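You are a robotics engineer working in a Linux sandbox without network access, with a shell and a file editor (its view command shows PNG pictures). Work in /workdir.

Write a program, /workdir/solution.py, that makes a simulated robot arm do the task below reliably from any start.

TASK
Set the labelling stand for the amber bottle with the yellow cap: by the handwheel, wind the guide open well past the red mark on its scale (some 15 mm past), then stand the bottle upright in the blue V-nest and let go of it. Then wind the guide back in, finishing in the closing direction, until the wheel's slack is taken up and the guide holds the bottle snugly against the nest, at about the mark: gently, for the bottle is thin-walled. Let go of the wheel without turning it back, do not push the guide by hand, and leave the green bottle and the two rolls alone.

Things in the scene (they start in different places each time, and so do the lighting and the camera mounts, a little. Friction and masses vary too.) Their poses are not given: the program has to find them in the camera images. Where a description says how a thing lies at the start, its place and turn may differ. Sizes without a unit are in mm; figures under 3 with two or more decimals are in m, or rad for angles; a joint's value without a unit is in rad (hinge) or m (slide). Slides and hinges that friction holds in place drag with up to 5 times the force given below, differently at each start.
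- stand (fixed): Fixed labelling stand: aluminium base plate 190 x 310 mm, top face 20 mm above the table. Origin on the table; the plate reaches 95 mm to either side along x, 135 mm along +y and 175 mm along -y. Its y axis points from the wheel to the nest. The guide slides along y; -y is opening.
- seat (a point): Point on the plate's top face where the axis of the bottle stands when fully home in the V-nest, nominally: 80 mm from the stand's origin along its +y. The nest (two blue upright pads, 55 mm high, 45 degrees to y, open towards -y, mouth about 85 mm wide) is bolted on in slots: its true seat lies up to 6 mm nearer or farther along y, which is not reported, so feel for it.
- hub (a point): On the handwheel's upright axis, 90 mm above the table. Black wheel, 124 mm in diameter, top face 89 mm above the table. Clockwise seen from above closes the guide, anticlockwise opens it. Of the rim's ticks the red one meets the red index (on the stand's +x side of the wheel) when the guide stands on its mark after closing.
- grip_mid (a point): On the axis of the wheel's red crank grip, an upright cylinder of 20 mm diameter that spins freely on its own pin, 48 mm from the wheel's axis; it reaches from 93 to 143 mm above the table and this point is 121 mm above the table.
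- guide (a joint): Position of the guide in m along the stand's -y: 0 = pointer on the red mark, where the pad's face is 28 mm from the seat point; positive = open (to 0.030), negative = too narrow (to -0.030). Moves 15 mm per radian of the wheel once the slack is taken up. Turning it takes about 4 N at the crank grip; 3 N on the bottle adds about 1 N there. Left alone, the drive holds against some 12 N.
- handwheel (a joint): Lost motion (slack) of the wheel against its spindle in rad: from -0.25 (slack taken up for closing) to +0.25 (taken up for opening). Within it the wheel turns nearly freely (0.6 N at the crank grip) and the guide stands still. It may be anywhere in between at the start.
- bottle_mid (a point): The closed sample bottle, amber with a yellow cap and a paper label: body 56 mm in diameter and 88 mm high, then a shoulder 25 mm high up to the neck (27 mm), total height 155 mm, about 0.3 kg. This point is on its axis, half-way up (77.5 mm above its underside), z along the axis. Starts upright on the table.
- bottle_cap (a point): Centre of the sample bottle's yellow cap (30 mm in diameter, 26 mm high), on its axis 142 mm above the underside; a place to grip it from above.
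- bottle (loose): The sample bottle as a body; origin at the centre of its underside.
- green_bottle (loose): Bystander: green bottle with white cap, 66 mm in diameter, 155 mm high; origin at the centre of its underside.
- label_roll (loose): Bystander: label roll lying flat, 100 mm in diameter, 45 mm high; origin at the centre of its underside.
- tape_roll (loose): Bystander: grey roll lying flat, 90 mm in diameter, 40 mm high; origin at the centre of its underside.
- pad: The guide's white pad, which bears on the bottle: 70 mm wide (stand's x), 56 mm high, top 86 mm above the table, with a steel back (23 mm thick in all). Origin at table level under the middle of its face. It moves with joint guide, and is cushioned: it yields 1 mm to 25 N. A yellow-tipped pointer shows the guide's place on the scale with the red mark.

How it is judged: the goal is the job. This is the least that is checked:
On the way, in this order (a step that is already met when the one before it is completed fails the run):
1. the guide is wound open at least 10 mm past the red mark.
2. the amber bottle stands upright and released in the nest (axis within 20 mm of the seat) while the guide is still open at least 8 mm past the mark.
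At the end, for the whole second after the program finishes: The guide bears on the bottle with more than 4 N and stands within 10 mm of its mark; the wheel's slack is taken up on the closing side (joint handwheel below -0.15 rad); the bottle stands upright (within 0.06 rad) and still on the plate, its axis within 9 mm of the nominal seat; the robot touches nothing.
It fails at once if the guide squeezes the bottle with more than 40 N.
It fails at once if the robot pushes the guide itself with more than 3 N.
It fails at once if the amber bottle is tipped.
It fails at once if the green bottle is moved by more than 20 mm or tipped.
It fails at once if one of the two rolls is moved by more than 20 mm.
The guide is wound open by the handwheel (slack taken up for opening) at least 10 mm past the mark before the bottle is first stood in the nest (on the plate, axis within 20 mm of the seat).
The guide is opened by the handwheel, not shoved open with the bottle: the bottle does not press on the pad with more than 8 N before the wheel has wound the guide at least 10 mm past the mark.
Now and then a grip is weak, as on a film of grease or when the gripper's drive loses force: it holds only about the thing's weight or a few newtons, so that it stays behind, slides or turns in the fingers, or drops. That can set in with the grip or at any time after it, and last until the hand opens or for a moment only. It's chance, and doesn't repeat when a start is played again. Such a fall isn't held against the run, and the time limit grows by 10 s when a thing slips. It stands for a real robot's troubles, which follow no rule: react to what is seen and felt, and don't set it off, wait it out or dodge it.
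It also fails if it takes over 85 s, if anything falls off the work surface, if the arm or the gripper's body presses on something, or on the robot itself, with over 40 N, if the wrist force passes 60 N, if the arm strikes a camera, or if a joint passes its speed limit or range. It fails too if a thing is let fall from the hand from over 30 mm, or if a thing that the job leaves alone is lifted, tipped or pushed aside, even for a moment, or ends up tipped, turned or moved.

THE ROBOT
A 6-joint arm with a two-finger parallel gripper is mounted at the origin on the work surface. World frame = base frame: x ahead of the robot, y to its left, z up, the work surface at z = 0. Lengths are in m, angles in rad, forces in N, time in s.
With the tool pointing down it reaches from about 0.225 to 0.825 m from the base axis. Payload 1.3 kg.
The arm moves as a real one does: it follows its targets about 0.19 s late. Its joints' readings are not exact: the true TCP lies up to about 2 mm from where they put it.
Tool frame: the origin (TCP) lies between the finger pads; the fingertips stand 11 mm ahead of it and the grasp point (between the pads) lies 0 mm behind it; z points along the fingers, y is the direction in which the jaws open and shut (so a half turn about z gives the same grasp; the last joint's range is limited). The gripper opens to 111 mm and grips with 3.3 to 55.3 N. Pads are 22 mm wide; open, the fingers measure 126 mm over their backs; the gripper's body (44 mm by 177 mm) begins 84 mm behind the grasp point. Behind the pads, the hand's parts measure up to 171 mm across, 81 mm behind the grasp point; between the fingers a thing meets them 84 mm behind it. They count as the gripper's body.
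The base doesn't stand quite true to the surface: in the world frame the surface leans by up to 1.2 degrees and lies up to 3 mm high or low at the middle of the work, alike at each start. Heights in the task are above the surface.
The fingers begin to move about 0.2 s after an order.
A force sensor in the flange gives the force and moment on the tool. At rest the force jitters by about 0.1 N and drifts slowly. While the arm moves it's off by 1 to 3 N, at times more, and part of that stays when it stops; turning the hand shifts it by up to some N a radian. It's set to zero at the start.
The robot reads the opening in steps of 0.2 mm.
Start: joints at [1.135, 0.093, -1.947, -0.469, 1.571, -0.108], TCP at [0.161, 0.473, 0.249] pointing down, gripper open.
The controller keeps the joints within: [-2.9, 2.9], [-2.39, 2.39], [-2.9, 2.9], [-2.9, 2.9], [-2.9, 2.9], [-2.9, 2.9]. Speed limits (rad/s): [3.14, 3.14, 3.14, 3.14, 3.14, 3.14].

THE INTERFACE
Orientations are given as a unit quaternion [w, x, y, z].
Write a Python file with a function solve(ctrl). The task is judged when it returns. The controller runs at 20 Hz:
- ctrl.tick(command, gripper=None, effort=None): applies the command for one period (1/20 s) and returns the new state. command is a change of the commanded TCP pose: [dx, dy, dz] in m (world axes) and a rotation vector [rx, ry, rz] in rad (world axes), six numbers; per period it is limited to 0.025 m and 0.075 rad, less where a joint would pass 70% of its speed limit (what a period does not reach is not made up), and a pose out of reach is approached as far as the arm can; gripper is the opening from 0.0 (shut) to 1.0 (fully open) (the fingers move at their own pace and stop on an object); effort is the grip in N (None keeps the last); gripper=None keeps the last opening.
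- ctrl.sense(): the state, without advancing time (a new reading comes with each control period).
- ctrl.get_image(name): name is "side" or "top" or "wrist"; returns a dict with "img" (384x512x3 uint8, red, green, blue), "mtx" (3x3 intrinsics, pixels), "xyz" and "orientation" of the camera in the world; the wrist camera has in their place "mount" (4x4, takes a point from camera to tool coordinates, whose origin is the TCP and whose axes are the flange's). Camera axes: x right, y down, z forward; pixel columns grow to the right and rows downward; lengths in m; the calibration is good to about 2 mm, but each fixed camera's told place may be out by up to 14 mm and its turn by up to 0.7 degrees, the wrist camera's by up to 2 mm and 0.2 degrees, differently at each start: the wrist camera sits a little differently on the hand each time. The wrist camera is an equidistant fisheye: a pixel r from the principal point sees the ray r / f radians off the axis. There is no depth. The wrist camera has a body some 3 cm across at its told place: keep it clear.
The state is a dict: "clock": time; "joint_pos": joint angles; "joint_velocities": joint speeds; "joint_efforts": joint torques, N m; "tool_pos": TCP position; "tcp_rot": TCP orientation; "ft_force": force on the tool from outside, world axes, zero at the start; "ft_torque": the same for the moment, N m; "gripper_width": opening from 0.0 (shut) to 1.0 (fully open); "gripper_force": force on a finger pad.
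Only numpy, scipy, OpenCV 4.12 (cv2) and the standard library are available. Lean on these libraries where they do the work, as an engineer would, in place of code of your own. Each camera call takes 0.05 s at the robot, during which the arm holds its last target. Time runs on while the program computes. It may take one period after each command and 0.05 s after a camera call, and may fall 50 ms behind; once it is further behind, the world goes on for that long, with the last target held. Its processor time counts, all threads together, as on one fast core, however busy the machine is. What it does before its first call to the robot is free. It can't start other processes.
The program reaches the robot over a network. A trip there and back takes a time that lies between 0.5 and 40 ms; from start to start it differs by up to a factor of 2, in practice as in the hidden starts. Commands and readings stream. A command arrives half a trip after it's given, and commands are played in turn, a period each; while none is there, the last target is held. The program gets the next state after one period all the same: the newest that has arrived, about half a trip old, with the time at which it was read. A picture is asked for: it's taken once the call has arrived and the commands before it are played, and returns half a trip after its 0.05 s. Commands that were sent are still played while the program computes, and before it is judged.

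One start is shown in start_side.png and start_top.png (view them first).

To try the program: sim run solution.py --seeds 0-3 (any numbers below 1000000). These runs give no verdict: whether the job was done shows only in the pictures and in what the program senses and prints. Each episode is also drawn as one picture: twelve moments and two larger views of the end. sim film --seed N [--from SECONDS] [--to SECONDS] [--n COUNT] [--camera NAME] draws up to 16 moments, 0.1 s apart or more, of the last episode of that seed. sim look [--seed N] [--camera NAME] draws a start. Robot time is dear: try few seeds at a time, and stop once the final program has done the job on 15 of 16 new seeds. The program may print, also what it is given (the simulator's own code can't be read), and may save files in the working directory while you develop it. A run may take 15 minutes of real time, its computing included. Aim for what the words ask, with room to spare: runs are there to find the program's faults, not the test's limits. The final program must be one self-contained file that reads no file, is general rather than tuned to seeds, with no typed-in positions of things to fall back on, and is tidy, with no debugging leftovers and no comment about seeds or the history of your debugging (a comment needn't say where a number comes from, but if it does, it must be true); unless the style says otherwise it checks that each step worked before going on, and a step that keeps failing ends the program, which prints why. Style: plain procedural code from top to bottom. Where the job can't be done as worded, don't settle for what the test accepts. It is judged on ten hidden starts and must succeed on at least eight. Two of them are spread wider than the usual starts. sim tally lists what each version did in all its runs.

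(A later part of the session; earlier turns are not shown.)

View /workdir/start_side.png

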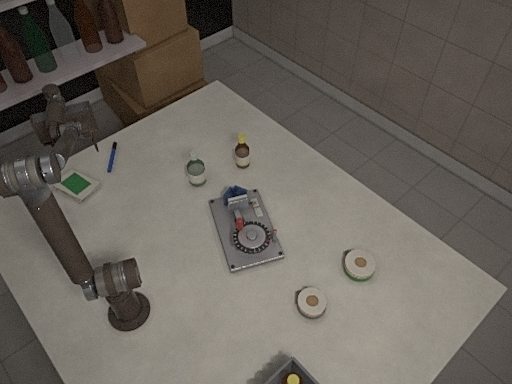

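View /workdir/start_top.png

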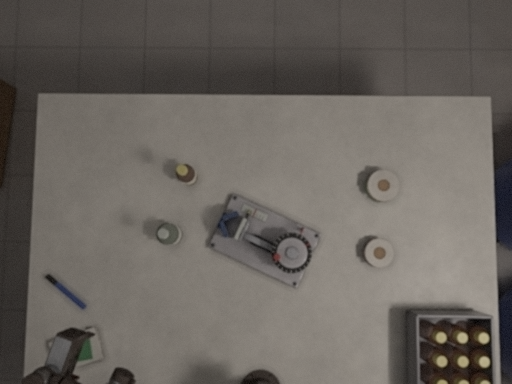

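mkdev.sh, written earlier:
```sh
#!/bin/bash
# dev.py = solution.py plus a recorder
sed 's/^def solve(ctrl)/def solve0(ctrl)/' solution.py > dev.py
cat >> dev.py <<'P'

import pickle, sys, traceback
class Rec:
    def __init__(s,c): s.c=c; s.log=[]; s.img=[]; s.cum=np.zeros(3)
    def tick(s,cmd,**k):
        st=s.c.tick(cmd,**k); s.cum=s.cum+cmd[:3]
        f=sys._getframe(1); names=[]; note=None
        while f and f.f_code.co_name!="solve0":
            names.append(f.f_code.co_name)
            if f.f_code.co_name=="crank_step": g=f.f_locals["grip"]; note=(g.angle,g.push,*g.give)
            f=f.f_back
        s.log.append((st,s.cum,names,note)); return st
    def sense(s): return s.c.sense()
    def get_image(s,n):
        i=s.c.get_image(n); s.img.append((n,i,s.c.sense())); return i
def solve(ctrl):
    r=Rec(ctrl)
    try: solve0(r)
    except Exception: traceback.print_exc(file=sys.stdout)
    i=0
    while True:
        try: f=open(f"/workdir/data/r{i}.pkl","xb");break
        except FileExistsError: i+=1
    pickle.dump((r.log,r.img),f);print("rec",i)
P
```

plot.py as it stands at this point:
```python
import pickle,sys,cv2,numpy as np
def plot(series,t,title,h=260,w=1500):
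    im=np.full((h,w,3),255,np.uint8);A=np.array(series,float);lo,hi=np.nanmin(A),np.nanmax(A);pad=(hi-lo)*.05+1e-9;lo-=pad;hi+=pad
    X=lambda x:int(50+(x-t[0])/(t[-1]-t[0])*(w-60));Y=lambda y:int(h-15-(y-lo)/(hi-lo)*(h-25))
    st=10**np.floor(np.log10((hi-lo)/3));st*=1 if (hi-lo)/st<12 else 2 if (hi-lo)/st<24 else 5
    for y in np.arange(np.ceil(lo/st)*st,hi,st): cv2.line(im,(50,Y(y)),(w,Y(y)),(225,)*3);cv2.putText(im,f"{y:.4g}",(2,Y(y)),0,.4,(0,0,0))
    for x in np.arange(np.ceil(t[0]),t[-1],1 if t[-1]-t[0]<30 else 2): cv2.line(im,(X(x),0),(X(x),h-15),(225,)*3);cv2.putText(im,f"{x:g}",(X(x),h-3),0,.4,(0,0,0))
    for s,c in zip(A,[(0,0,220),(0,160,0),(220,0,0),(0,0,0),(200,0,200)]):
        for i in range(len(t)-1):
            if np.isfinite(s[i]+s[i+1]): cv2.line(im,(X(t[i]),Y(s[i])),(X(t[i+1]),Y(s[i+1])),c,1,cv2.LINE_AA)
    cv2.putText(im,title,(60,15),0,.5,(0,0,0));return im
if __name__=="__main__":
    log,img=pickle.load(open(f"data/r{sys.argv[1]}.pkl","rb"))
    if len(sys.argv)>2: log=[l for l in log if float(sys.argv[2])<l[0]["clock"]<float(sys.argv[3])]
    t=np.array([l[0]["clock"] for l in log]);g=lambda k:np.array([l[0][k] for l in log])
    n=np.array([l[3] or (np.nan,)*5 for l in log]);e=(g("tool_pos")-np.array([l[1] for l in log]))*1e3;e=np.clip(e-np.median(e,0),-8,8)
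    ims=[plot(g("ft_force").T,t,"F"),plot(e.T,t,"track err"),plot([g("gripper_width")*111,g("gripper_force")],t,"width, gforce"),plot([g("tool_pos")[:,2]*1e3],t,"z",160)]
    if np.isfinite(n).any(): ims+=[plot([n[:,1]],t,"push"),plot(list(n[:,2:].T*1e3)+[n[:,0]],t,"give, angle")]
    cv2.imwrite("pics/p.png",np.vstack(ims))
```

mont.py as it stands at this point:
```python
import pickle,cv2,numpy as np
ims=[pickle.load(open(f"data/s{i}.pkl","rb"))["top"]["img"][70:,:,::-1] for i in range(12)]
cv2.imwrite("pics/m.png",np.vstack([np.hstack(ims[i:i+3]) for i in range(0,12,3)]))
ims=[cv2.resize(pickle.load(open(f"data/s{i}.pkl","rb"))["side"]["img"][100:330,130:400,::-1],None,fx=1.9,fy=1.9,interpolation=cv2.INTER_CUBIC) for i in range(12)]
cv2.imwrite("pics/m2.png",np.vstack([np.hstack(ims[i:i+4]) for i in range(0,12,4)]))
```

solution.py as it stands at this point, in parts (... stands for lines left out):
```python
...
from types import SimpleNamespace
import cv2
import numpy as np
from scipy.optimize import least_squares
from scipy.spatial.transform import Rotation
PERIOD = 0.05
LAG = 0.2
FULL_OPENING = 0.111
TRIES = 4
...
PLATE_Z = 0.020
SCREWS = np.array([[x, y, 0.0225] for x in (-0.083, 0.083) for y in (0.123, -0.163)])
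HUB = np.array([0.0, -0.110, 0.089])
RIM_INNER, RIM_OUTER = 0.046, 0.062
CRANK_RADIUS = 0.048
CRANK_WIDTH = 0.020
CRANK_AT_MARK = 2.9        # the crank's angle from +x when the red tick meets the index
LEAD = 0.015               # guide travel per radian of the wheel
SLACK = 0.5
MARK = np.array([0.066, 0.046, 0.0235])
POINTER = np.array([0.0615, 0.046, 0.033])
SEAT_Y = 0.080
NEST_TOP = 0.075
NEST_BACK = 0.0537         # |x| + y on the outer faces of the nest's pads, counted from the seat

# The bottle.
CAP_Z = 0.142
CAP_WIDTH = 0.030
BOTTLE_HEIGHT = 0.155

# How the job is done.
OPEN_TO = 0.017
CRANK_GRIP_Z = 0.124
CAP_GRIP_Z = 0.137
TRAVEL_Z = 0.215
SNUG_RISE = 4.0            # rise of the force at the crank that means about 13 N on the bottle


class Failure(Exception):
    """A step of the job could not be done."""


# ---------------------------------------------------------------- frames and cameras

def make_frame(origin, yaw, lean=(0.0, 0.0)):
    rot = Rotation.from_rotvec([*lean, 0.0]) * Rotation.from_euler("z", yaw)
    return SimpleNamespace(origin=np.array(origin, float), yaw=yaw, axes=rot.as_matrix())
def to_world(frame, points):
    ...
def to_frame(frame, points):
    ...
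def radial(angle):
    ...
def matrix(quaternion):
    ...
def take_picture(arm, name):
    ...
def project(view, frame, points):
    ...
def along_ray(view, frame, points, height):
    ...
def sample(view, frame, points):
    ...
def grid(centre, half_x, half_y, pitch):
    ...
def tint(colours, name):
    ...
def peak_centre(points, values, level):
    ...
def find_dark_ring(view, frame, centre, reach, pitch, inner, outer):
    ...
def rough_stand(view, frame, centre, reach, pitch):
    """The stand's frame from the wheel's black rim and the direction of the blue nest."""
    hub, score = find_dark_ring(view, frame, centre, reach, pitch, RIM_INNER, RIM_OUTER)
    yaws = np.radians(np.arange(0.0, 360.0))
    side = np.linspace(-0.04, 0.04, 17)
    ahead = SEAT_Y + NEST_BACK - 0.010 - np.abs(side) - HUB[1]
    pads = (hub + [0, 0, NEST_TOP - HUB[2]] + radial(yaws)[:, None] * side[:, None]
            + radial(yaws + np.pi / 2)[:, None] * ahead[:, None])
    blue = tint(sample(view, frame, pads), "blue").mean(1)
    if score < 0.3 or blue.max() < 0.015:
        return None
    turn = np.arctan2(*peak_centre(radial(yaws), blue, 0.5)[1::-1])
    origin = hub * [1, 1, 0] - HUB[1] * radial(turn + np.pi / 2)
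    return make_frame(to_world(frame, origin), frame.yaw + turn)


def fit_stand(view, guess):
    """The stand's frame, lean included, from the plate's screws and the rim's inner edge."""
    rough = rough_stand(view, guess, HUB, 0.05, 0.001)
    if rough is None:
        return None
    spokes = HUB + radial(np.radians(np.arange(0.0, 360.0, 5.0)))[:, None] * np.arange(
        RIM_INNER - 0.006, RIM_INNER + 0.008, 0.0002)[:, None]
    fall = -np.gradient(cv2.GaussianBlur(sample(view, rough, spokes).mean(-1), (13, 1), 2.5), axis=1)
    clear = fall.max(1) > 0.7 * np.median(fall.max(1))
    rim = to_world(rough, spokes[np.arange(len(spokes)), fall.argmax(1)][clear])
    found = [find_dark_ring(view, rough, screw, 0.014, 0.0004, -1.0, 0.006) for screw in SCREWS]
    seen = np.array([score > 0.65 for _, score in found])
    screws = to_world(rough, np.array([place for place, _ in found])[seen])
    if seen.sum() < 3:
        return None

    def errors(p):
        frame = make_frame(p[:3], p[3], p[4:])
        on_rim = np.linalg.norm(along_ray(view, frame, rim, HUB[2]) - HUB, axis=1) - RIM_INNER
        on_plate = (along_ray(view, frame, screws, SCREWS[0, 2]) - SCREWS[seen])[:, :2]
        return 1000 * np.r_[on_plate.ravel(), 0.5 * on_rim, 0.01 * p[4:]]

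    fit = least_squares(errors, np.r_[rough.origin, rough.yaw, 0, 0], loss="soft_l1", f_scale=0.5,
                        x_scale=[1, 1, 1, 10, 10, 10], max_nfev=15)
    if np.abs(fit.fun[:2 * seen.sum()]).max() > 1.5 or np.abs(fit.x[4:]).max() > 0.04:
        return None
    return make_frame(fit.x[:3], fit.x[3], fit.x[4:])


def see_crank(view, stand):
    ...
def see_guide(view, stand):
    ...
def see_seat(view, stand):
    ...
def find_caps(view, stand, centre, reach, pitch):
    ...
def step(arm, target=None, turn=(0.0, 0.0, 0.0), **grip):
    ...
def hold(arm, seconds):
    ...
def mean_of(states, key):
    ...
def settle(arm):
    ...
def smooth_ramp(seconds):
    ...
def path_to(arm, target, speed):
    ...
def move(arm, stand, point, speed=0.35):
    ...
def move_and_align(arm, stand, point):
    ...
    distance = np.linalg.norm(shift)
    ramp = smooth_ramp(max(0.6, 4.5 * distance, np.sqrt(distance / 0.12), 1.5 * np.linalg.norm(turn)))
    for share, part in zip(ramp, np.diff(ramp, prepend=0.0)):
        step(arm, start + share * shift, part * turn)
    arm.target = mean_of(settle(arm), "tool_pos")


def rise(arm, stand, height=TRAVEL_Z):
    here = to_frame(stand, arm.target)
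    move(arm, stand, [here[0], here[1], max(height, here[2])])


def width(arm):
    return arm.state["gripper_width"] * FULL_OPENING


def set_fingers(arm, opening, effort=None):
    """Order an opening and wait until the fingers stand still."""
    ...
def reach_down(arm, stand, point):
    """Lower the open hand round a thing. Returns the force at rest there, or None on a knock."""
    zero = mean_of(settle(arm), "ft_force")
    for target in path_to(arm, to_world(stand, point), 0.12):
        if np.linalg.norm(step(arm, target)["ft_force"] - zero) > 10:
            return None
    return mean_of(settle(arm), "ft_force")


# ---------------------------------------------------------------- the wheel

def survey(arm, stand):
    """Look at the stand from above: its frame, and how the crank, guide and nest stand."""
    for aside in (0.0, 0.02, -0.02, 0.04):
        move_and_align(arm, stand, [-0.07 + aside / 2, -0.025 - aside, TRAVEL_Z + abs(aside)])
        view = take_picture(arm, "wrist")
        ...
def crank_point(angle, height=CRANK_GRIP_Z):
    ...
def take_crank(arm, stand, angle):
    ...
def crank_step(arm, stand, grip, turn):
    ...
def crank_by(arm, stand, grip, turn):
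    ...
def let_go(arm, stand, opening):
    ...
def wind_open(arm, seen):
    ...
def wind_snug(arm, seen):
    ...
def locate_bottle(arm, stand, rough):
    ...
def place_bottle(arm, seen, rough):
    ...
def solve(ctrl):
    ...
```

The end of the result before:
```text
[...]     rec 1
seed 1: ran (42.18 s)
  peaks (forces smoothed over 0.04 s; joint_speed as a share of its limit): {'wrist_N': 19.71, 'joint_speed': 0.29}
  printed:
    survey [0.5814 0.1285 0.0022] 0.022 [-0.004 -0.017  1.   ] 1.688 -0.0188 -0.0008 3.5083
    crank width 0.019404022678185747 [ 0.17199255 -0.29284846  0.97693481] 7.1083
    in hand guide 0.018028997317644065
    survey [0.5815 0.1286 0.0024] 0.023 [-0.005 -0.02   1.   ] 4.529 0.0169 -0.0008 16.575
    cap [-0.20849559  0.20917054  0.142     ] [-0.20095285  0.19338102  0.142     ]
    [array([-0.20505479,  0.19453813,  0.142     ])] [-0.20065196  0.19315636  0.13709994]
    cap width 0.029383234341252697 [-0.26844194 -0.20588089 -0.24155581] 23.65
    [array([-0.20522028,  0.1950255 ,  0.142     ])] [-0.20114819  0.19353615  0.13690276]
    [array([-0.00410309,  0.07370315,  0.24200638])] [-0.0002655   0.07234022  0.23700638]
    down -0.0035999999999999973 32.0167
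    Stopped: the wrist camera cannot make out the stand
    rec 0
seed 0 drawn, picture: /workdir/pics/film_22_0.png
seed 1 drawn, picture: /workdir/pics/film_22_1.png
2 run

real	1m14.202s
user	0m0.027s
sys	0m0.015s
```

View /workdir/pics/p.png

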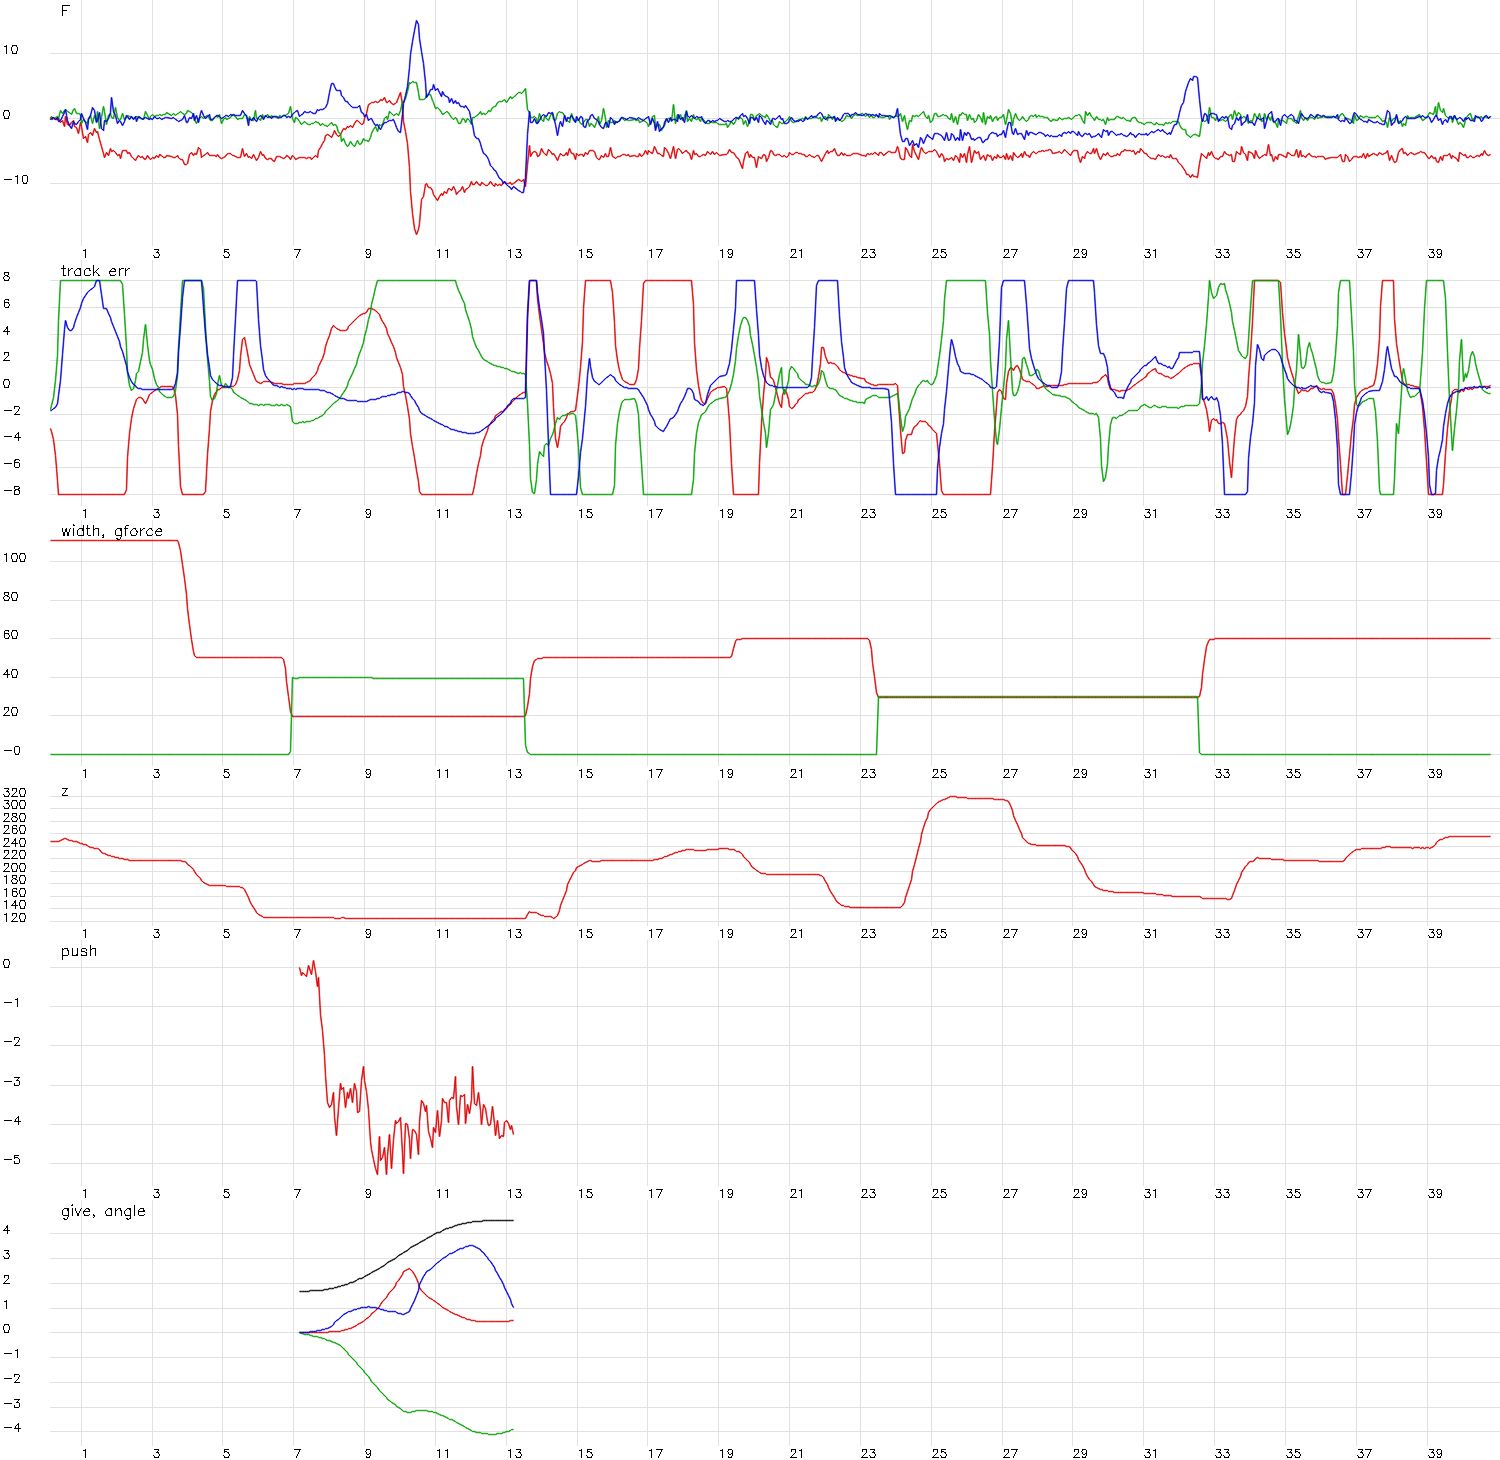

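```bash
cd /workdir; python3 plot.py 1 42 56; cat > ims.py <<'E'
import pickle,sys,cv2,numpy as np
log,img=pickle.load(open(f"data/r{sys.argv[1]}.pkl","rb"))
I=[]
for n,i,s in img[int(sys.argv[2]) if len(sys.argv)>2 else 0:][:16]:
    a=i["img"][...,::-1].copy();cv2.putText(a,f"{s['clock']:.1f}",(5,375),0,.6,(255,255,255));I.append(a)
while len(I)%4:I.append(0*I[0])
cv2.imwrite("pics/m.png",np.vstack([np.hstack(I[k:k+4]) for k in range(0,len(I),4)]))
E
python3 ims.py 1 1
```

View /workdir/pics/p.png

View /workdir/pics/m.png

View /workdir/pics/film_22_0.png

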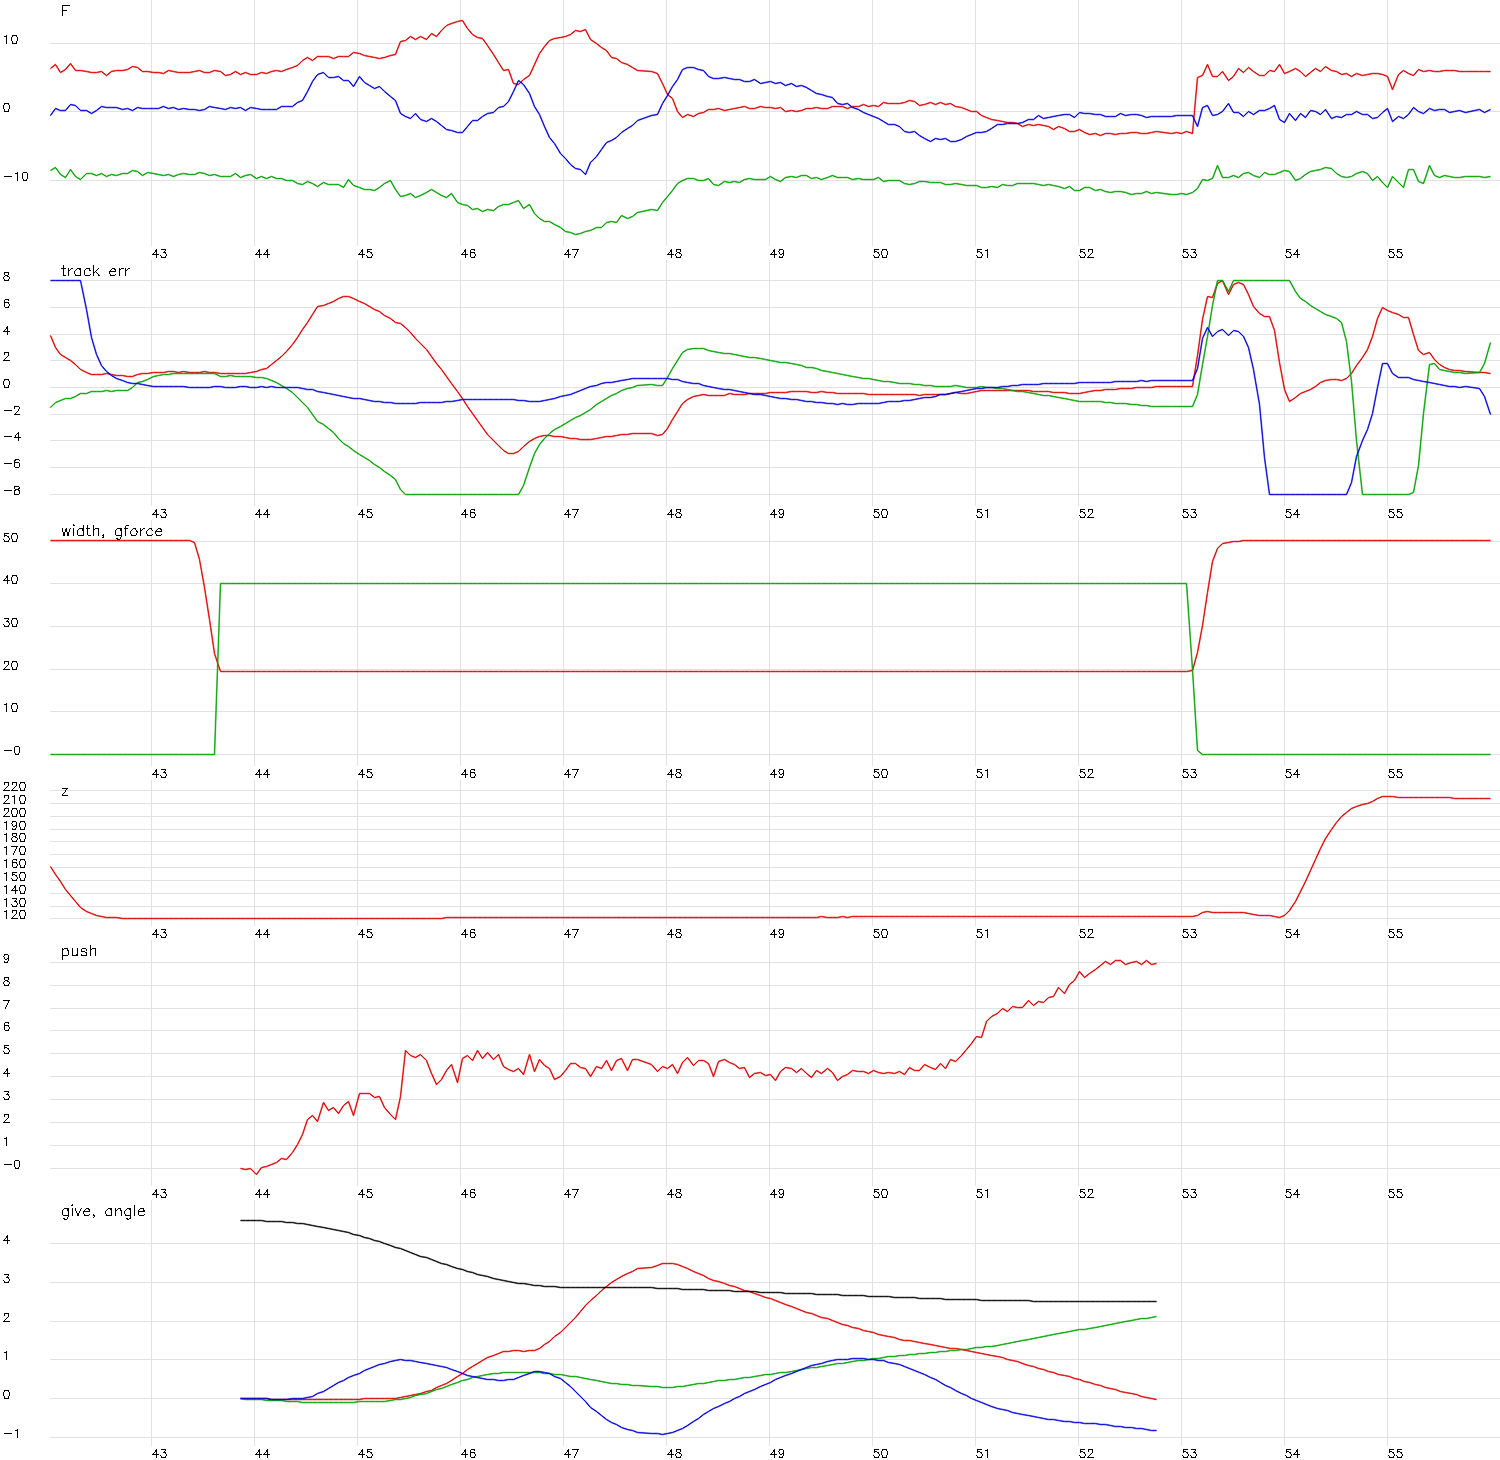

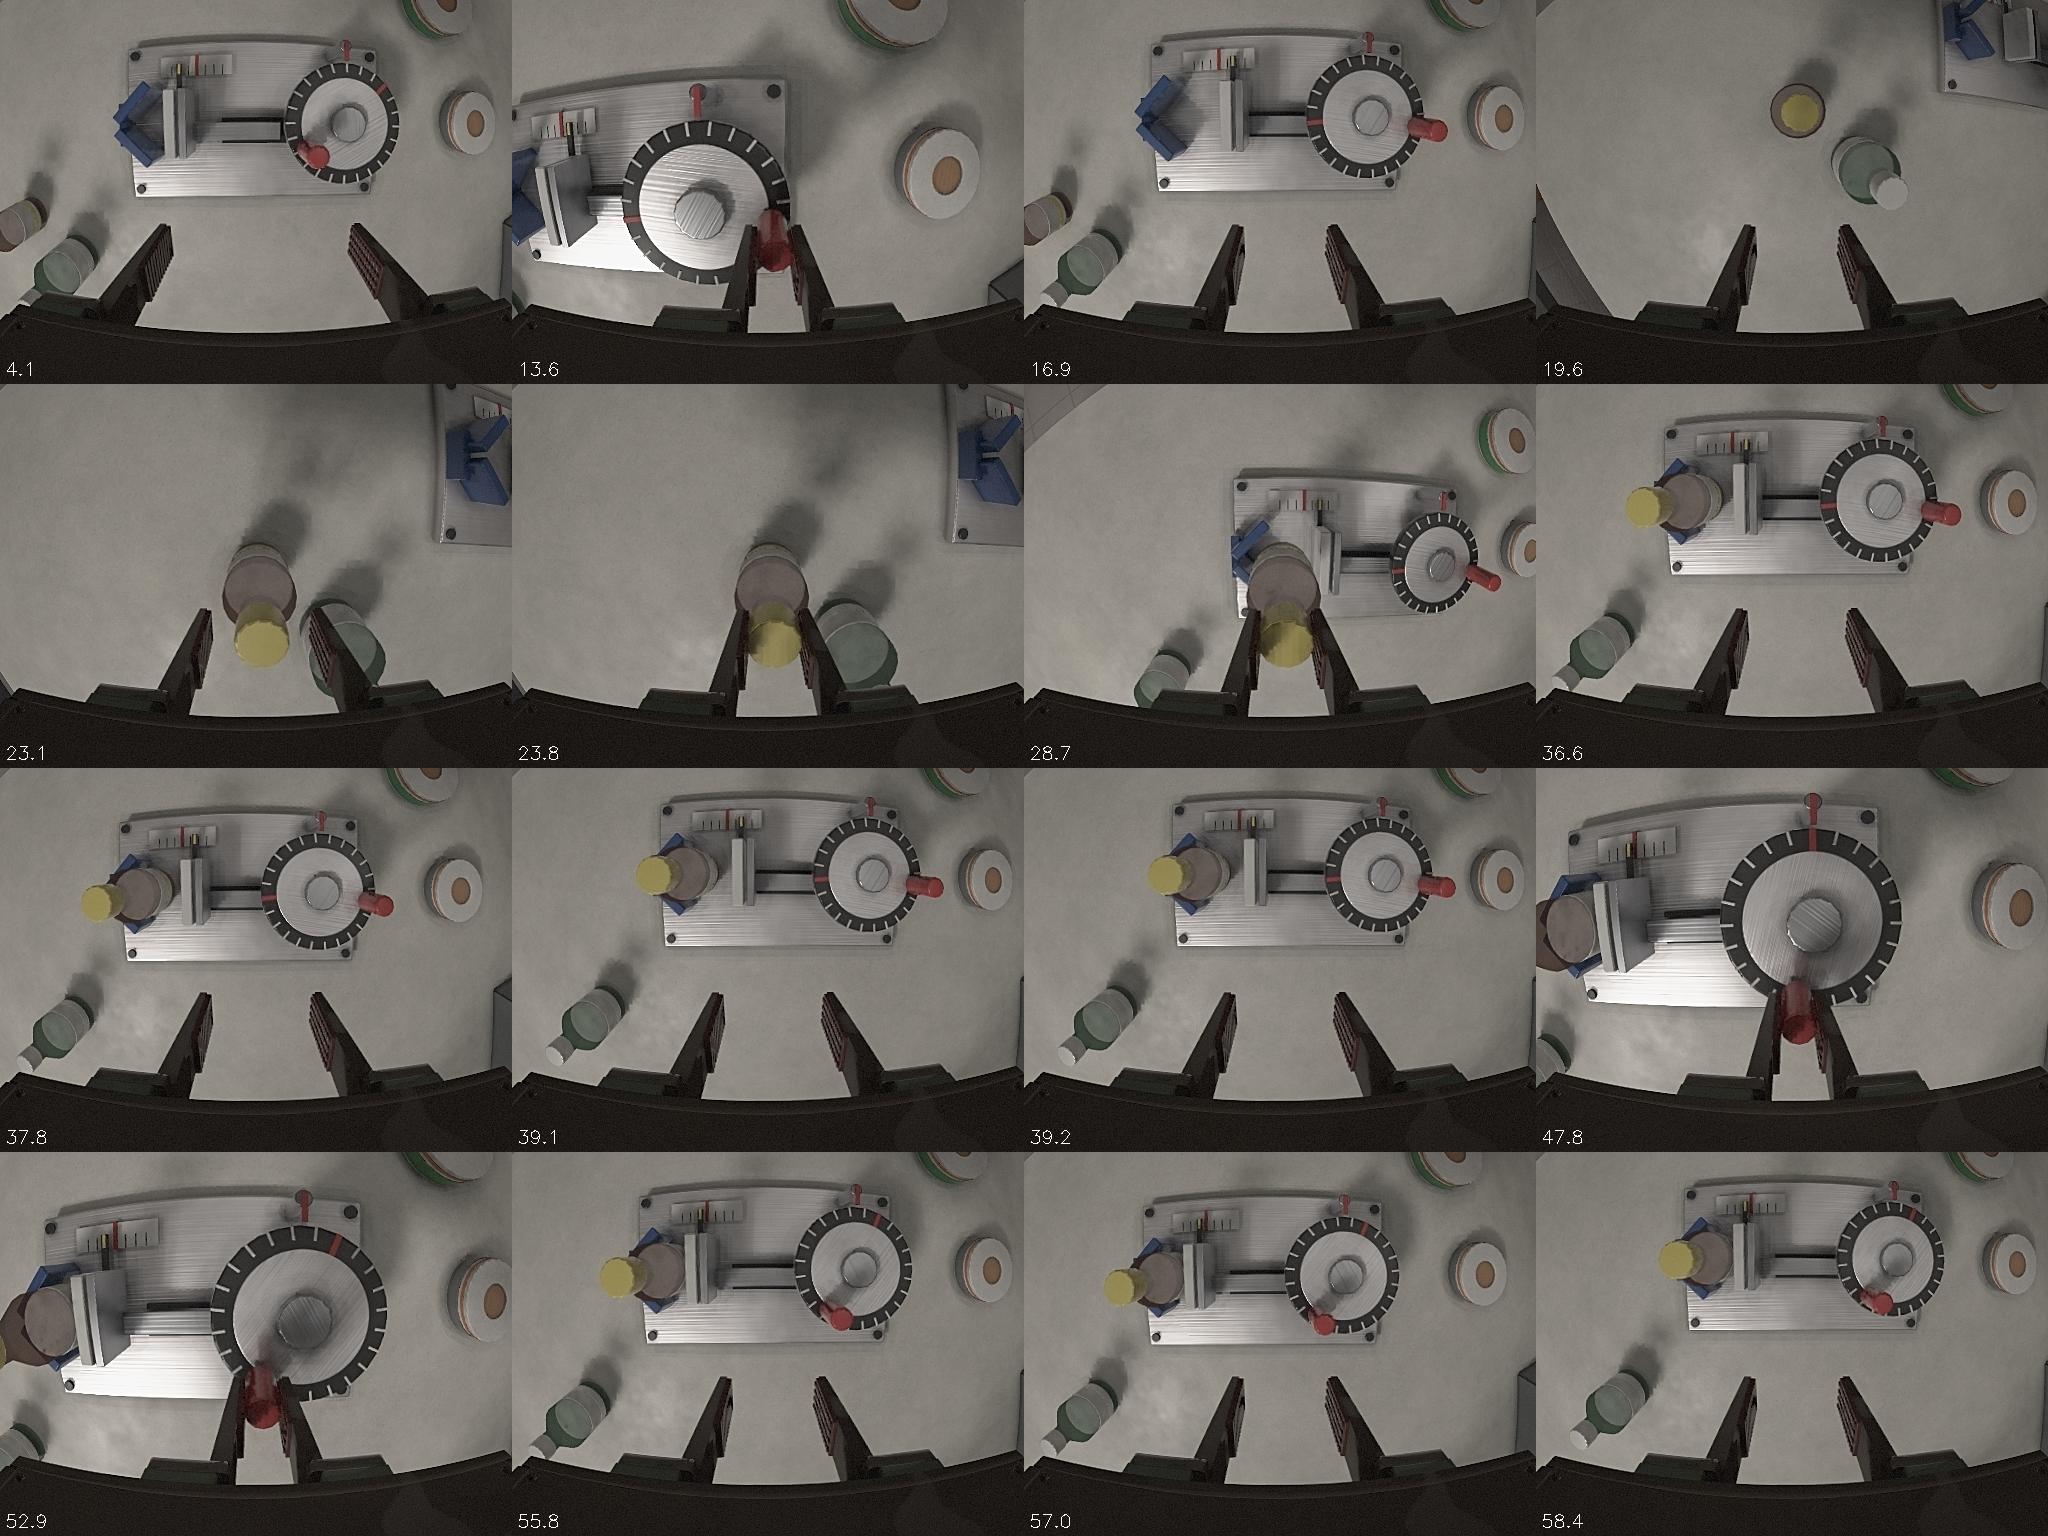

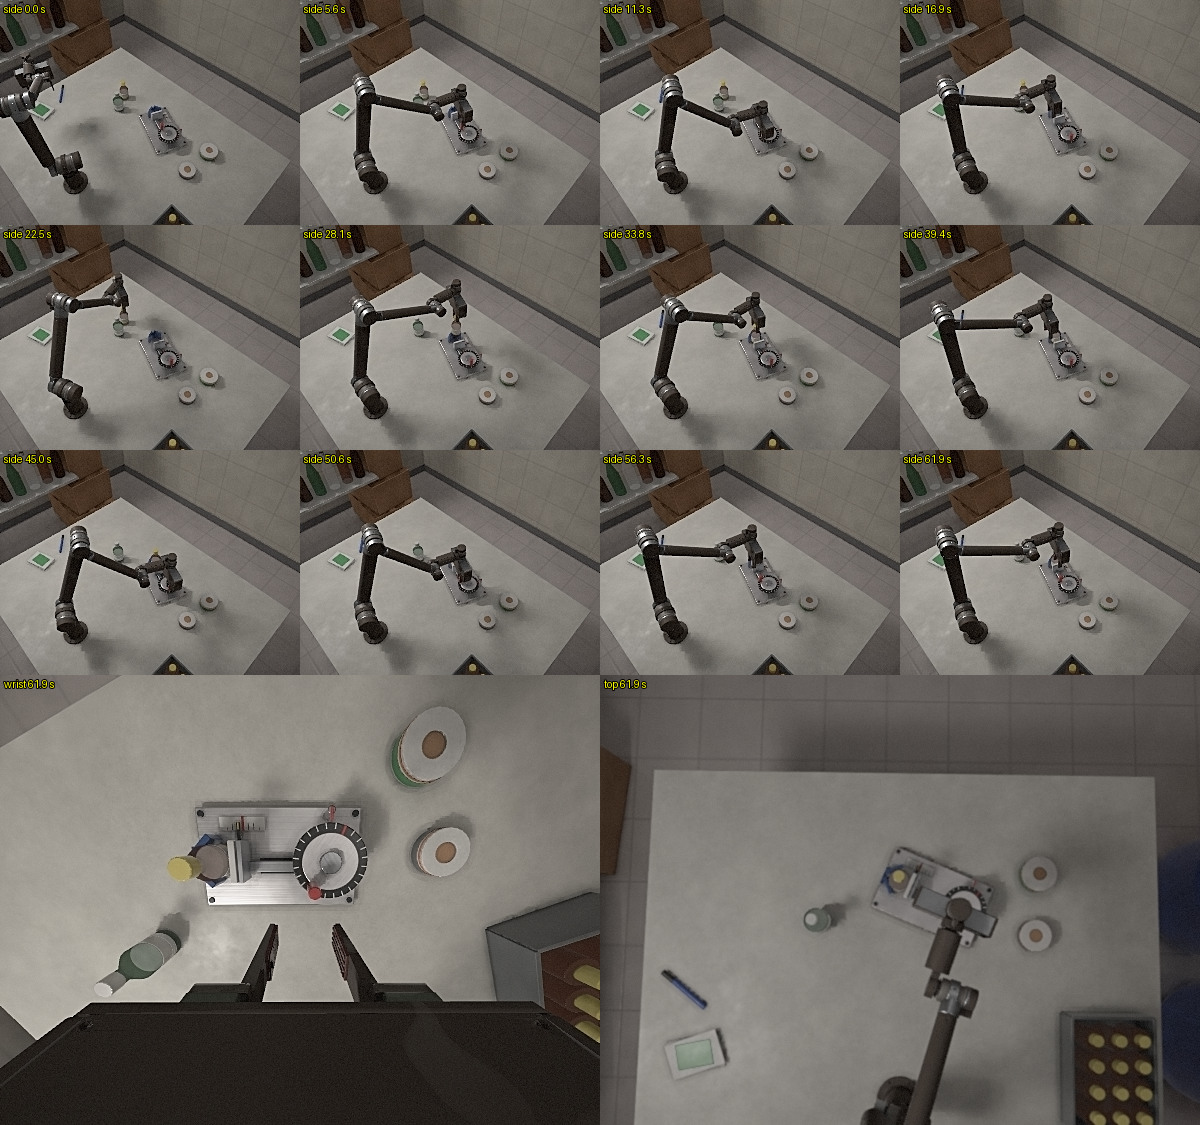

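```bash
cd /workdir; python3 - <<'E'
s=open("solution.py").read()
head=s[:s.index("# ---------------------------------------------------------------- the wheel")]
head=head.replace("LAG = 0.2\n","").replace("TRIES = 4","TRIES = 3")
head=head.replace('''OPEN_TO = 0.017
CRANK_GRIP_Z = 0.124
CAP_GRIP_Z = 0.137
TRAVEL_Z = 0.215
''','''OPEN_TO = 0.0165
CRANK_GRIP_Z = 0.124
CAP_GRIP_Z = 0.137
TRAVEL_Z = 0.215           # the fingertips clear everything
CARRY_Z = 0.312            # the carried bottle clears everything
CAMERA_AHEAD = 0.080       # the wrist camera's offset from the TCP along the stand's x
RUN_UP = 0.006             # guide travel over which the drag is felt before the bottle is squeezed
''')
head=head.replace('''def rise(arm, stand, height=TRAVEL_Z):
    here = to_frame(stand, arm.target)
    move(arm, stand, [here[0], here[1], max(height, here[2])])


''','')
head=head.rstrip()+'''


def let_go(arm, stand):
    """Open the fingers well clear of what they hold and rise straight up."""
    set_fingers(arm, 0.060)
    x, y, z = to_frame(stand, arm.target)
    move(arm, stand, [x, y, max(z, TRAVEL_Z)])


'''
tail='''def survey(arm, stand, with_seat=False):
    """Look at the stand from above: its frame, and how the crank, guide and nest stand."""
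    for aside in (0.0, 0.02, -0.02):
        move_and_align(arm, stand, [0.01 - CAMERA_AHEAD, -0.025 - aside, TRAVEL_Z + abs(aside)])
        view = take_picture(arm, "wrist")
        fitted = fit_stand(view, stand)
        if fitted is None:
            continue
        stand = fitted
        seen = SimpleNamespace(view=view, stand=stand, crank=see_crank(view, stand),
                               guide=see_guide(view, stand), seat=see_seat(view, stand))
        if None not in (seen.crank, seen.guide) and (seen.seat is not None or not with_seat):
            print("survey", stand.origin.round(4), round(stand.yaw, 3), stand.axes[:2, 2].round(3), "crank %.3f guide %.4f" % (seen.crank, seen.guide), seen.seat and round(seen.seat, 4), "slack %.3f" % (seen.crank - CRANK_AT_MARK - seen.guide / LEAD), arm.state["clock"], find_caps(view, stand, np.array([0, SEAT_Y, CAP_Z + PLATE_Z]), 0.04, 0.0006))  # DBG
            return seen
    raise Failure("the wrist camera cannot make out the stand")


# ---------------------------------------------------------------- working the wheel

def crank_point(angle, height=CRANK_GRIP_Z):
    return np.array([0.0, HUB[1], height]) + CRANK_RADIUS * radial(angle)


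def take_crank(arm, stand, angle):
    """Grip the crank from above and return the state of that hold."""
    step(arm, gripper=0.050 / FULL_OPENING)
    move(arm, stand, crank_point(angle, 0.175))
    zero = reach_down(arm, stand, crank_point(angle))
    set_fingers(arm, 0.0, effort=40.0)
    if abs(width(arm) - CRANK_WIDTH) > 0.004:
        raise Mishap("the fingers missed the crank")
    return SimpleNamespace(angle=angle, zero=zero, width=width(arm), push=0.0,
                           strain=np.zeros(3), drift=np.zeros(3))


def crank_step(arm, stand, grip, turn):
    """Turn the crank for one period, yielding like a spring to forces across its path."""
    grip.angle += turn
    give = grip.drift + 2.5e-4 * grip.strain
    state = step(arm, to_world(stand, crank_point(grip.angle) + give))
    force = (state["ft_force"] - grip.zero) @ stand.axes
    spoke = (to_frame(stand, state["tool_pos"]) - give - HUB) * [1, 1, 0]
    anticlockwise = np.cross([0, 0, 1], spoke / np.linalg.norm(spoke))
    grip.push = force @ anticlockwise
    grip.strain += 0.3 * (force - grip.push * anticlockwise - grip.strain)
    grip.drift += 8e-5 * PERIOD * grip.strain
    if abs(width(arm) - grip.width) > 0.003:
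        raise Mishap("the crank slipped in the fingers")
    if np.linalg.norm(force) > 40:
        raise Mishap("the crank is jammed")


def crank_by(arm, stand, grip, turn):
    """Turn the crank by an angle, anticlockwise positive, and read the guide's position."""
    ramp = smooth_ramp(max(1.0, 2.0 * abs(turn)))
    for part in np.r_[np.diff(ramp, prepend=0.0), np.zeros(10)]:
        crank_step(arm, stand, grip, part * turn)
    guide = see_guide(take_picture(arm, "wrist"), stand)
    print("  by %.2f guide" % turn, guide and round(guide, 4), "push %.1f" % grip.push, arm.state["clock"])  # DBG
    if guide is None:
        raise Mishap("the pointer cannot be seen")
    return guide


def angle_to_open(seen, guide):
    """The turn that opens the guide to a position, the slack taken up on the way."""
    return CRANK_AT_MARK + SLACK + guide / LEAD - seen.crank


def wind_open(arm, seen):
    """Wind the guide open past the mark and let go."""
    stand = seen.stand
    grip = take_crank(arm, stand, seen.crank)
    guide = crank_by(arm, stand, grip, angle_to_open(seen, OPEN_TO))
    if OPEN_TO - 0.008 < guide < OPEN_TO - 0.002:
        guide = crank_by(arm, stand, grip, (OPEN_TO - guide) / LEAD)
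    if guide < OPEN_TO - 0.002:
        raise Mishap("the guide did not follow the hand")
    let_go(arm, stand)
    return guide


def squeeze(arm, stand, grip, gap):
    """Close slowly over the gap to the seated bottle, until the crank's force rises over its drag."""
    touch = grip.angle - gap / LEAD
    pushes, drag = [], np.inf
    while grip.angle > touch - 0.004 / LEAD - SLACK:
        near = grip.angle < touch + 0.002 / LEAD
        crank_step(arm, stand, grip, -(0.05 if near else 0.1) * PERIOD)
        pushes.append(grip.push)
        if len(pushes) == 20 or (len(pushes) > 20 and not near):
            drag = np.median(pushes[8:])
        if np.mean(pushes[-3:]) > drag + SNUG_RISE:
            break
    else:
        raise Mishap("the guide did not meet the bottle")
    for _ in range(8):
        crank_step(arm, stand, grip, 0.0)
    print("  drag %.1f final rise %.1f past touch %.4f" % (drag, grip.push - drag, (touch - grip.angle) * LEAD), arm.state["clock"])  # DBG


def wind_snug(arm, seen, seat):
    """Wind the guide in against the bottle, let go, and check the result from above."""
    stand = seen.stand
    grip = take_crank(arm, stand, seen.crank)
    if seen.guide < seat + RUN_UP - 0.002:
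        crank_by(arm, stand, grip, angle_to_open(seen, seat + RUN_UP + 0.002))
    guide = crank_by(arm, stand, grip, CRANK_AT_MARK + (seat + RUN_UP) / LEAD - grip.angle)
    if not RUN_UP - 0.003 < guide - seat < RUN_UP + 0.005:
        raise Mishap("the guide did not follow the hand")
    squeeze(arm, stand, grip, guide - seat)
    let_go(arm, stand)
    seen = survey(arm, stand)
    if abs(seen.guide - seat) > 0.003:
        raise Mishap("the guide stopped away from the seated bottle")
    if seen.crank - CRANK_AT_MARK - seen.guide / LEAD > 0.12:
        raise Mishap("the wheel's slack is not taken up")
    return seen


# ---------------------------------------------------------------- handling the bottle

def floor_under(point):
    """Height of the surface under a point in the stand's frame."""
    return PLATE_Z if abs(point[0]) < 0.095 and -0.175 < point[1] < 0.135 else 0.0


def locate_bottle(arm, stand, guesses):
    """The cap's centre, measured from straight above the first guess that has a cap near it."""
    for guess in guesses[:2]:
        for _ in range(2):
            guess = np.r_[guess[:2], CAP_Z + floor_under(guess)]
            move_and_align(arm, stand, guess + [-CAMERA_AHEAD, 0, TRAVEL_Z + 0.015 - CAP_Z])
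            caps = find_caps(take_picture(arm, "wrist"), stand, guess, 0.07, 0.0007)
            if not caps:
                break
            if np.linalg.norm(caps[0] - guess) < 0.03 and floor_under(caps[0]) == floor_under(guess):
                return caps[0]
            guess = caps[0]
    raise Mishap("the bottle was not found standing")


def cap_in_hand(arm, stand):
    """Where the cap appears relative to the TCP."""
    view = take_picture(arm, "wrist")
    hand = SimpleNamespace(origin=arm.state["tool_pos"],
                           axes=matrix(arm.state["tcp_rot"]) @ np.diag([1.0, -1.0, -1.0]))
    caps = find_caps(view, hand, np.array([0, 0, CAP_Z - CAP_GRIP_Z]), 0.04, 0.0008)
    if not caps or abs(width(arm) - CAP_WIDTH) > 0.004:
        raise Mishap("the bottle is not in the fingers")
    return caps[0]


def carry(arm, stand, point, speed):
    """Move with the bottle. Stops and returns False if it comes to rest on something."""
    zero = arm.state["ft_force"][2]
    support = []
    for target in path_to(arm, to_world(stand, point), speed):
        support.append(step(arm, target)["ft_force"][2] - zero)
        if width(arm) < CAP_WIDTH - 0.006:
            raise Mishap("the bottle slipped out of the fingers")
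        if np.mean(support[-3:]) > 6:
            arm_stop(arm)
            return False
    return True


def arm_stop(arm):
    """Take the target back to where the hand is, so that it stops pressing."""
    step(arm, np.array(arm.state["tool_pos"]))


def touch_down(arm, stand, depth):
    """Lower the bottle slowly, by at most depth, until a surface takes its weight."""
    zero = mean_of(settle(arm), "ft_force")[2]
    support = [0.0]
    for _ in range(round(depth / 0.0003)):
        support.append(step(arm, arm.target - 0.0003 * stand.axes[:, 2])["ft_force"][2] - zero)
        if np.mean(support[-3:]) > 2.0:
            arm_stop(arm)
            return


def pick_up(arm, stand, cap):
    """Grip the cap and lift a little. Returns the cap's place in the hand once it has held."""
    step(arm, gripper=0.060 / FULL_OPENING)
    move(arm, stand, cap + [0, 0, 0.048])
    hold(arm, 0.3)
    caps = find_caps(take_picture(arm, "wrist"), stand, cap, 0.04, 0.0008)
    if not caps or np.linalg.norm(caps[0] - cap) > 0.010:
        raise Failure("the bottle does not stand upright")
    grasp = cap + [0, 0, CAP_GRIP_Z - CAP_Z]
    reach_down(arm, stand, grasp)
    set_fingers(arm, 0.0, effort=35.0)
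    gripped = cap_in_hand(arm, stand)
    carry(arm, stand, grasp + [0, 0, 0.015], 0.1)
    hold(arm, 0.2)
    shift = cap_in_hand(arm, stand) - gripped
    print("  lift shift", shift.round(4), gripped.round(4), arm.state["clock"])  # DBG
    if np.linalg.norm(shift) > 0.002:
        carry(arm, stand, grasp + [0, 0, 0.003], 0.1)
        raise Mishap("the bottle slides in the fingers")
    return gripped


def stand_in_nest(arm, stand, guesses, seat, guide):
    """Fetch the bottle, lower it midway between nest and pad, stand it in the nest and let go."""
    gripped = pick_up(arm, stand, locate_bottle(arm, stand, guesses))
    midway = SEAT_Y - (seat + guide) / 2
    home = SEAT_Y - seat - 0.003
    x, y, _ = to_frame(stand, arm.target)
    carry(arm, stand, [x, y, CARRY_Z], 0.35)
    carry(arm, stand, [0, midway, CARRY_Z], 0.25)
    carry(arm, stand, [0, midway, CAP_GRIP_Z + 0.115], 0.25)
    hold(arm, 0.3)
    # Seen slantwise, a cap that has slid down appears shifted by half as much along x.
    slid = np.clip(2 * (cap_in_hand(arm, stand) - gripped)[0], 0, 0.025)
    print("  slid %.4f" % slid, arm.state["clock"])  # DBG
    hover = CAP_GRIP_Z + PLATE_Z + slid + 0.006
    if carry(arm, stand, [0, midway, hover + 0.003], 0.12):
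        carry(arm, stand, [0, home, hover], 0.05)
        touch_down(arm, stand, 0.015 + slid)
    elif to_frame(stand, arm.target)[2] > hover + 0.030:
        raise Failure("the bottle caught on the nest or the guide")
    print("  down", (to_frame(stand, arm.state["tool_pos"]) - [0, home, CAP_GRIP_Z + PLATE_Z]).round(4), "home %.4f" % home, arm.state["clock"])  # DBG
    let_go(arm, stand)


def bottle_in_nest(seen, seat):
    """Whether the cap is seen where that of a bottle standing between nest and pad belongs."""
    seated = np.array([0, SEAT_Y - seat, CAP_Z + PLATE_Z])
    caps = find_caps(seen.view, seen.stand, seated, 0.04, 0.0007)
    return bool(caps) and abs(caps[0][0]) < 0.003 and -0.012 < (caps[0] - seated)[1] < 0.008


def bottle_guesses(view, stand, seen_from):
    """Rough places of yellow caps in a top picture, the nearest to the nest first."""
    caps = find_caps(view, seen_from, np.array([0, SEAT_Y, CAP_Z]), 0.55, 0.003)
    return [cap for cap in caps if 0.2 < np.linalg.norm(to_world(stand, cap)[:2]) < 0.86]


# ---------------------------------------------------------------- the job

def recover(arm, stand, mishap):
    """Let go of whatever is held and look at the stand afresh."""
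    print(f"At {arm.state['clock']:.1f} s {mishap}.")
    arm_stop(arm)
    let_go(arm, stand)
    return survey(arm, stand)


def do_job(arm):
    top = take_picture(arm, "top")
    rough = rough_stand(top, make_frame([0, 0, 0], 0.0), [0.5, 0, HUB[2]], 0.42, 0.003)
    if rough is None:
        raise Failure("the top camera does not show the stand")
    seen = survey(arm, rough, with_seat=True)
    seat = seen.seat

    for _ in range(TRIES):
        try:
            guide = wind_open(arm, seen)
            break
        except Mishap as mishap:
            seen = recover(arm, seen.stand, mishap)
    else:
        raise Failure("the guide could not be wound open")

    guesses = bottle_guesses(top, seen.stand, rough)
    for _ in range(TRIES):
        try:
            stand_in_nest(arm, seen.stand, guesses, seat, guide)
            left_at = to_frame(seen.stand, arm.target)
            seen = survey(arm, seen.stand)
        except Mishap as mishap:
            left_at = to_frame(seen.stand, arm.state["tool_pos"])
            seen = recover(arm, seen.stand, mishap)
        if bottle_in_nest(seen, seat):
            break
        guesses = [left_at] + bottle_guesses(take_picture(arm, "top"), seen.stand, rough)
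    else:
        raise Failure("the bottle could not be stood in the nest")

    for _ in range(TRIES):
        try:
            seen = wind_snug(arm, seen, seat)
            break
        except Mishap as mishap:
            seen = recover(arm, seen.stand, mishap)
    else:
        raise Failure("the guide could not be wound snug")
    if not bottle_in_nest(seen, seat):
        raise Failure("the bottle is no longer upright in the nest")
    print(f"Done: the guide holds the bottle {1000 * seen.guide:+.1f} mm from the mark.")


def solve(ctrl):
    state = ctrl.sense()
    try:
        do_job(SimpleNamespace(ctrl=ctrl, state=state, target=np.array(state["tool_pos"])))
    except Failure as reason:
        print(f"Stopped: {reason}.")
'''
head=head.replace('''    """A step of the job could not be done."""
''','''    """The job cannot be done."""


class Mishap(Exception):
    """A step went wrong in a way that is worth another try."""
''').replace('''"""Lower the open hand round a thing. Returns the force at rest there, or None on a knock."""''','''"""Lower the open hand round a thing and return the force reading at rest there."""''').replace('''> 10:
            return None''','''> 10:
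            raise Mishap("the fingers knocked against something")''')
open("solution.py","w").write(head+tail)
E
sed -i 's/note=(g.angle,g.push,\*g.give)/note=(g.angle,g.push,*(g.drift+2.5e-4*g.strain))/' mkdev.sh; ./mkdev.sh; time sim run dev.py --seeds 1-4
```

```text
seed 1: ran (37.84 s)
  peaks (forces smoothed over 0.04 s; joint_speed as a share of its limit): {'wrist_N': 14.21, 'joint_speed': 0.29}
  printed:
    survey [0.5814 0.1285 0.0022] 0.022 [-0.004 -0.017] crank 1.688 guide -0.0188 -0.0008 slack 0.043 3.5083 []
      by 2.81 guide 0.0175 push -4.1 13.3417
      lift shift [ 0.0002 -0.0001  0.    ] [-0.0043  0.0013  0.005 ] 22.2833
      slid 0.0004 26.4167
      down [ 0.0011 -0.001  -0.0012] home 0.0778 30.1667
    Stopped: the wrist camera cannot make out the stand.
    rec 4
seed 2: ran (37.46 s)
  peaks (forces smoothed over 0.04 s; joint_speed as a share of its limit): {'wrist_N': 13.13, 'joint_speed': 0.31}
  printed:
    survey [ 0.6153 -0.0416 -0.0012] 0.093 [ 0.003 -0.012] crank 1.755 guide -0.0215 -0.0042 slack 0.286 3.6 []
      by 2.75 guide 0.0165 push -4.2 13.0333
      lift shift [-0.     -0.0001  0.    ] [-0.0034 -0.0001  0.005 ] 21.9083
      slid 0.0001 26.2417
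      down [ 0.001  -0.0002 -0.0016] home 0.0812 30.0917
    Stopped: the wrist camera cannot make out the stand.
    rec 3
seed 3: ran (62.29 s, 0.07 s of it while the program computed)
  peaks (forces smoothed over 0.04 s; joint_speed as a share of its limit): {'wrist_N': 10.5, 'joint_speed': 0.32}
  printed:
    survey [ 6.101e-01 -5.610e-02 -2.000e-04] -0.005 [ 0.004 -0.016] crank 1.946 guide -0.0141 -0.0006 slack -0.016 3.65 []
      by 2.55 guide 0.0177 push -4.4 12.7333
      lift shift [0.0054 0.0005 0.    ] [-0.0019  0.0002  0.005 ] 21.625
    At 22.0 s the bottle slides in the fingers.
    survey [ 6.101e-01 -5.620e-02 -5.000e-04] -0.004 [ 0.004 -0.017] crank 4.523 guide 0.0175 -0.0008 slack 0.456 26.3583 []
      lift shift [0.     0.0001 0.    ] [-0.0024  0.0002  0.005 ] 33.125
      slid 0.0000 37.0583
      down [ 0.0011 -0.0003  0.    ] home 0.0776 40.5583
    survey [ 0.6099 -0.0565 -0.0009] -0.004 [ 0.007 -0.016] crank 4.520 guide 0.0178 -0.0014 slack 0.431 44.0917 [array([0.00038797, 0.08042288, 0.162     ])]
      by -1.26 guide 0.0064 push 3.7 51.625
      drag 4.1 final rise 4.5 past touch -0.0001 57.825
    survey [ 6.10e-01 -5.61e-02 -2.00e-04] -0.004 [ 0.006 -0.017] crank 2.953 guide 0.0016 -0.0008 slack -0.057 60.9083 [array([-0.0009064,  0.0816929,  0.162    ])]
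    Done: the guide holds the bottle +1.6 mm from the mark.
    rec 5
seed 4: ran (35.96 s)
  peaks (forces smoothed over 0.04 s; joint_speed as a share of its limit): {'wrist_N': 9.81, 'joint_speed': 0.31}
  printed:
    survey [ 0.574   0.0339 -0.0011] -0.156 [-0.001 -0.02 ] crank 2.325 guide -0.0156 -0.0002 slack 0.465 3.8 []
      by 2.17 guide 0.0168 push -4.7 12.8333
      lift shift [0.0001 0.0001 0.    ] [-0.002   0.0002  0.005 ] 21.3583
      slid 0.0000 24.7917
      down [ 0.0011  0.0005 -0.    ] home 0.0772 28.3917
    Stopped: the wrist camera cannot make out the stand.
    rec 2
seed 1 drawn, picture: /workdir/pics/film_26_1.png
seed 2 drawn, picture: /workdir/pics/film_26_2.png
seed 3 drawn, picture: /workdir/pics/film_26_3.png
seed 4 drawn, picture: /workdir/pics/film_26_4.png
4 run

real	1m14.213s
user	0m0.026s
sys	0m0.013s
```

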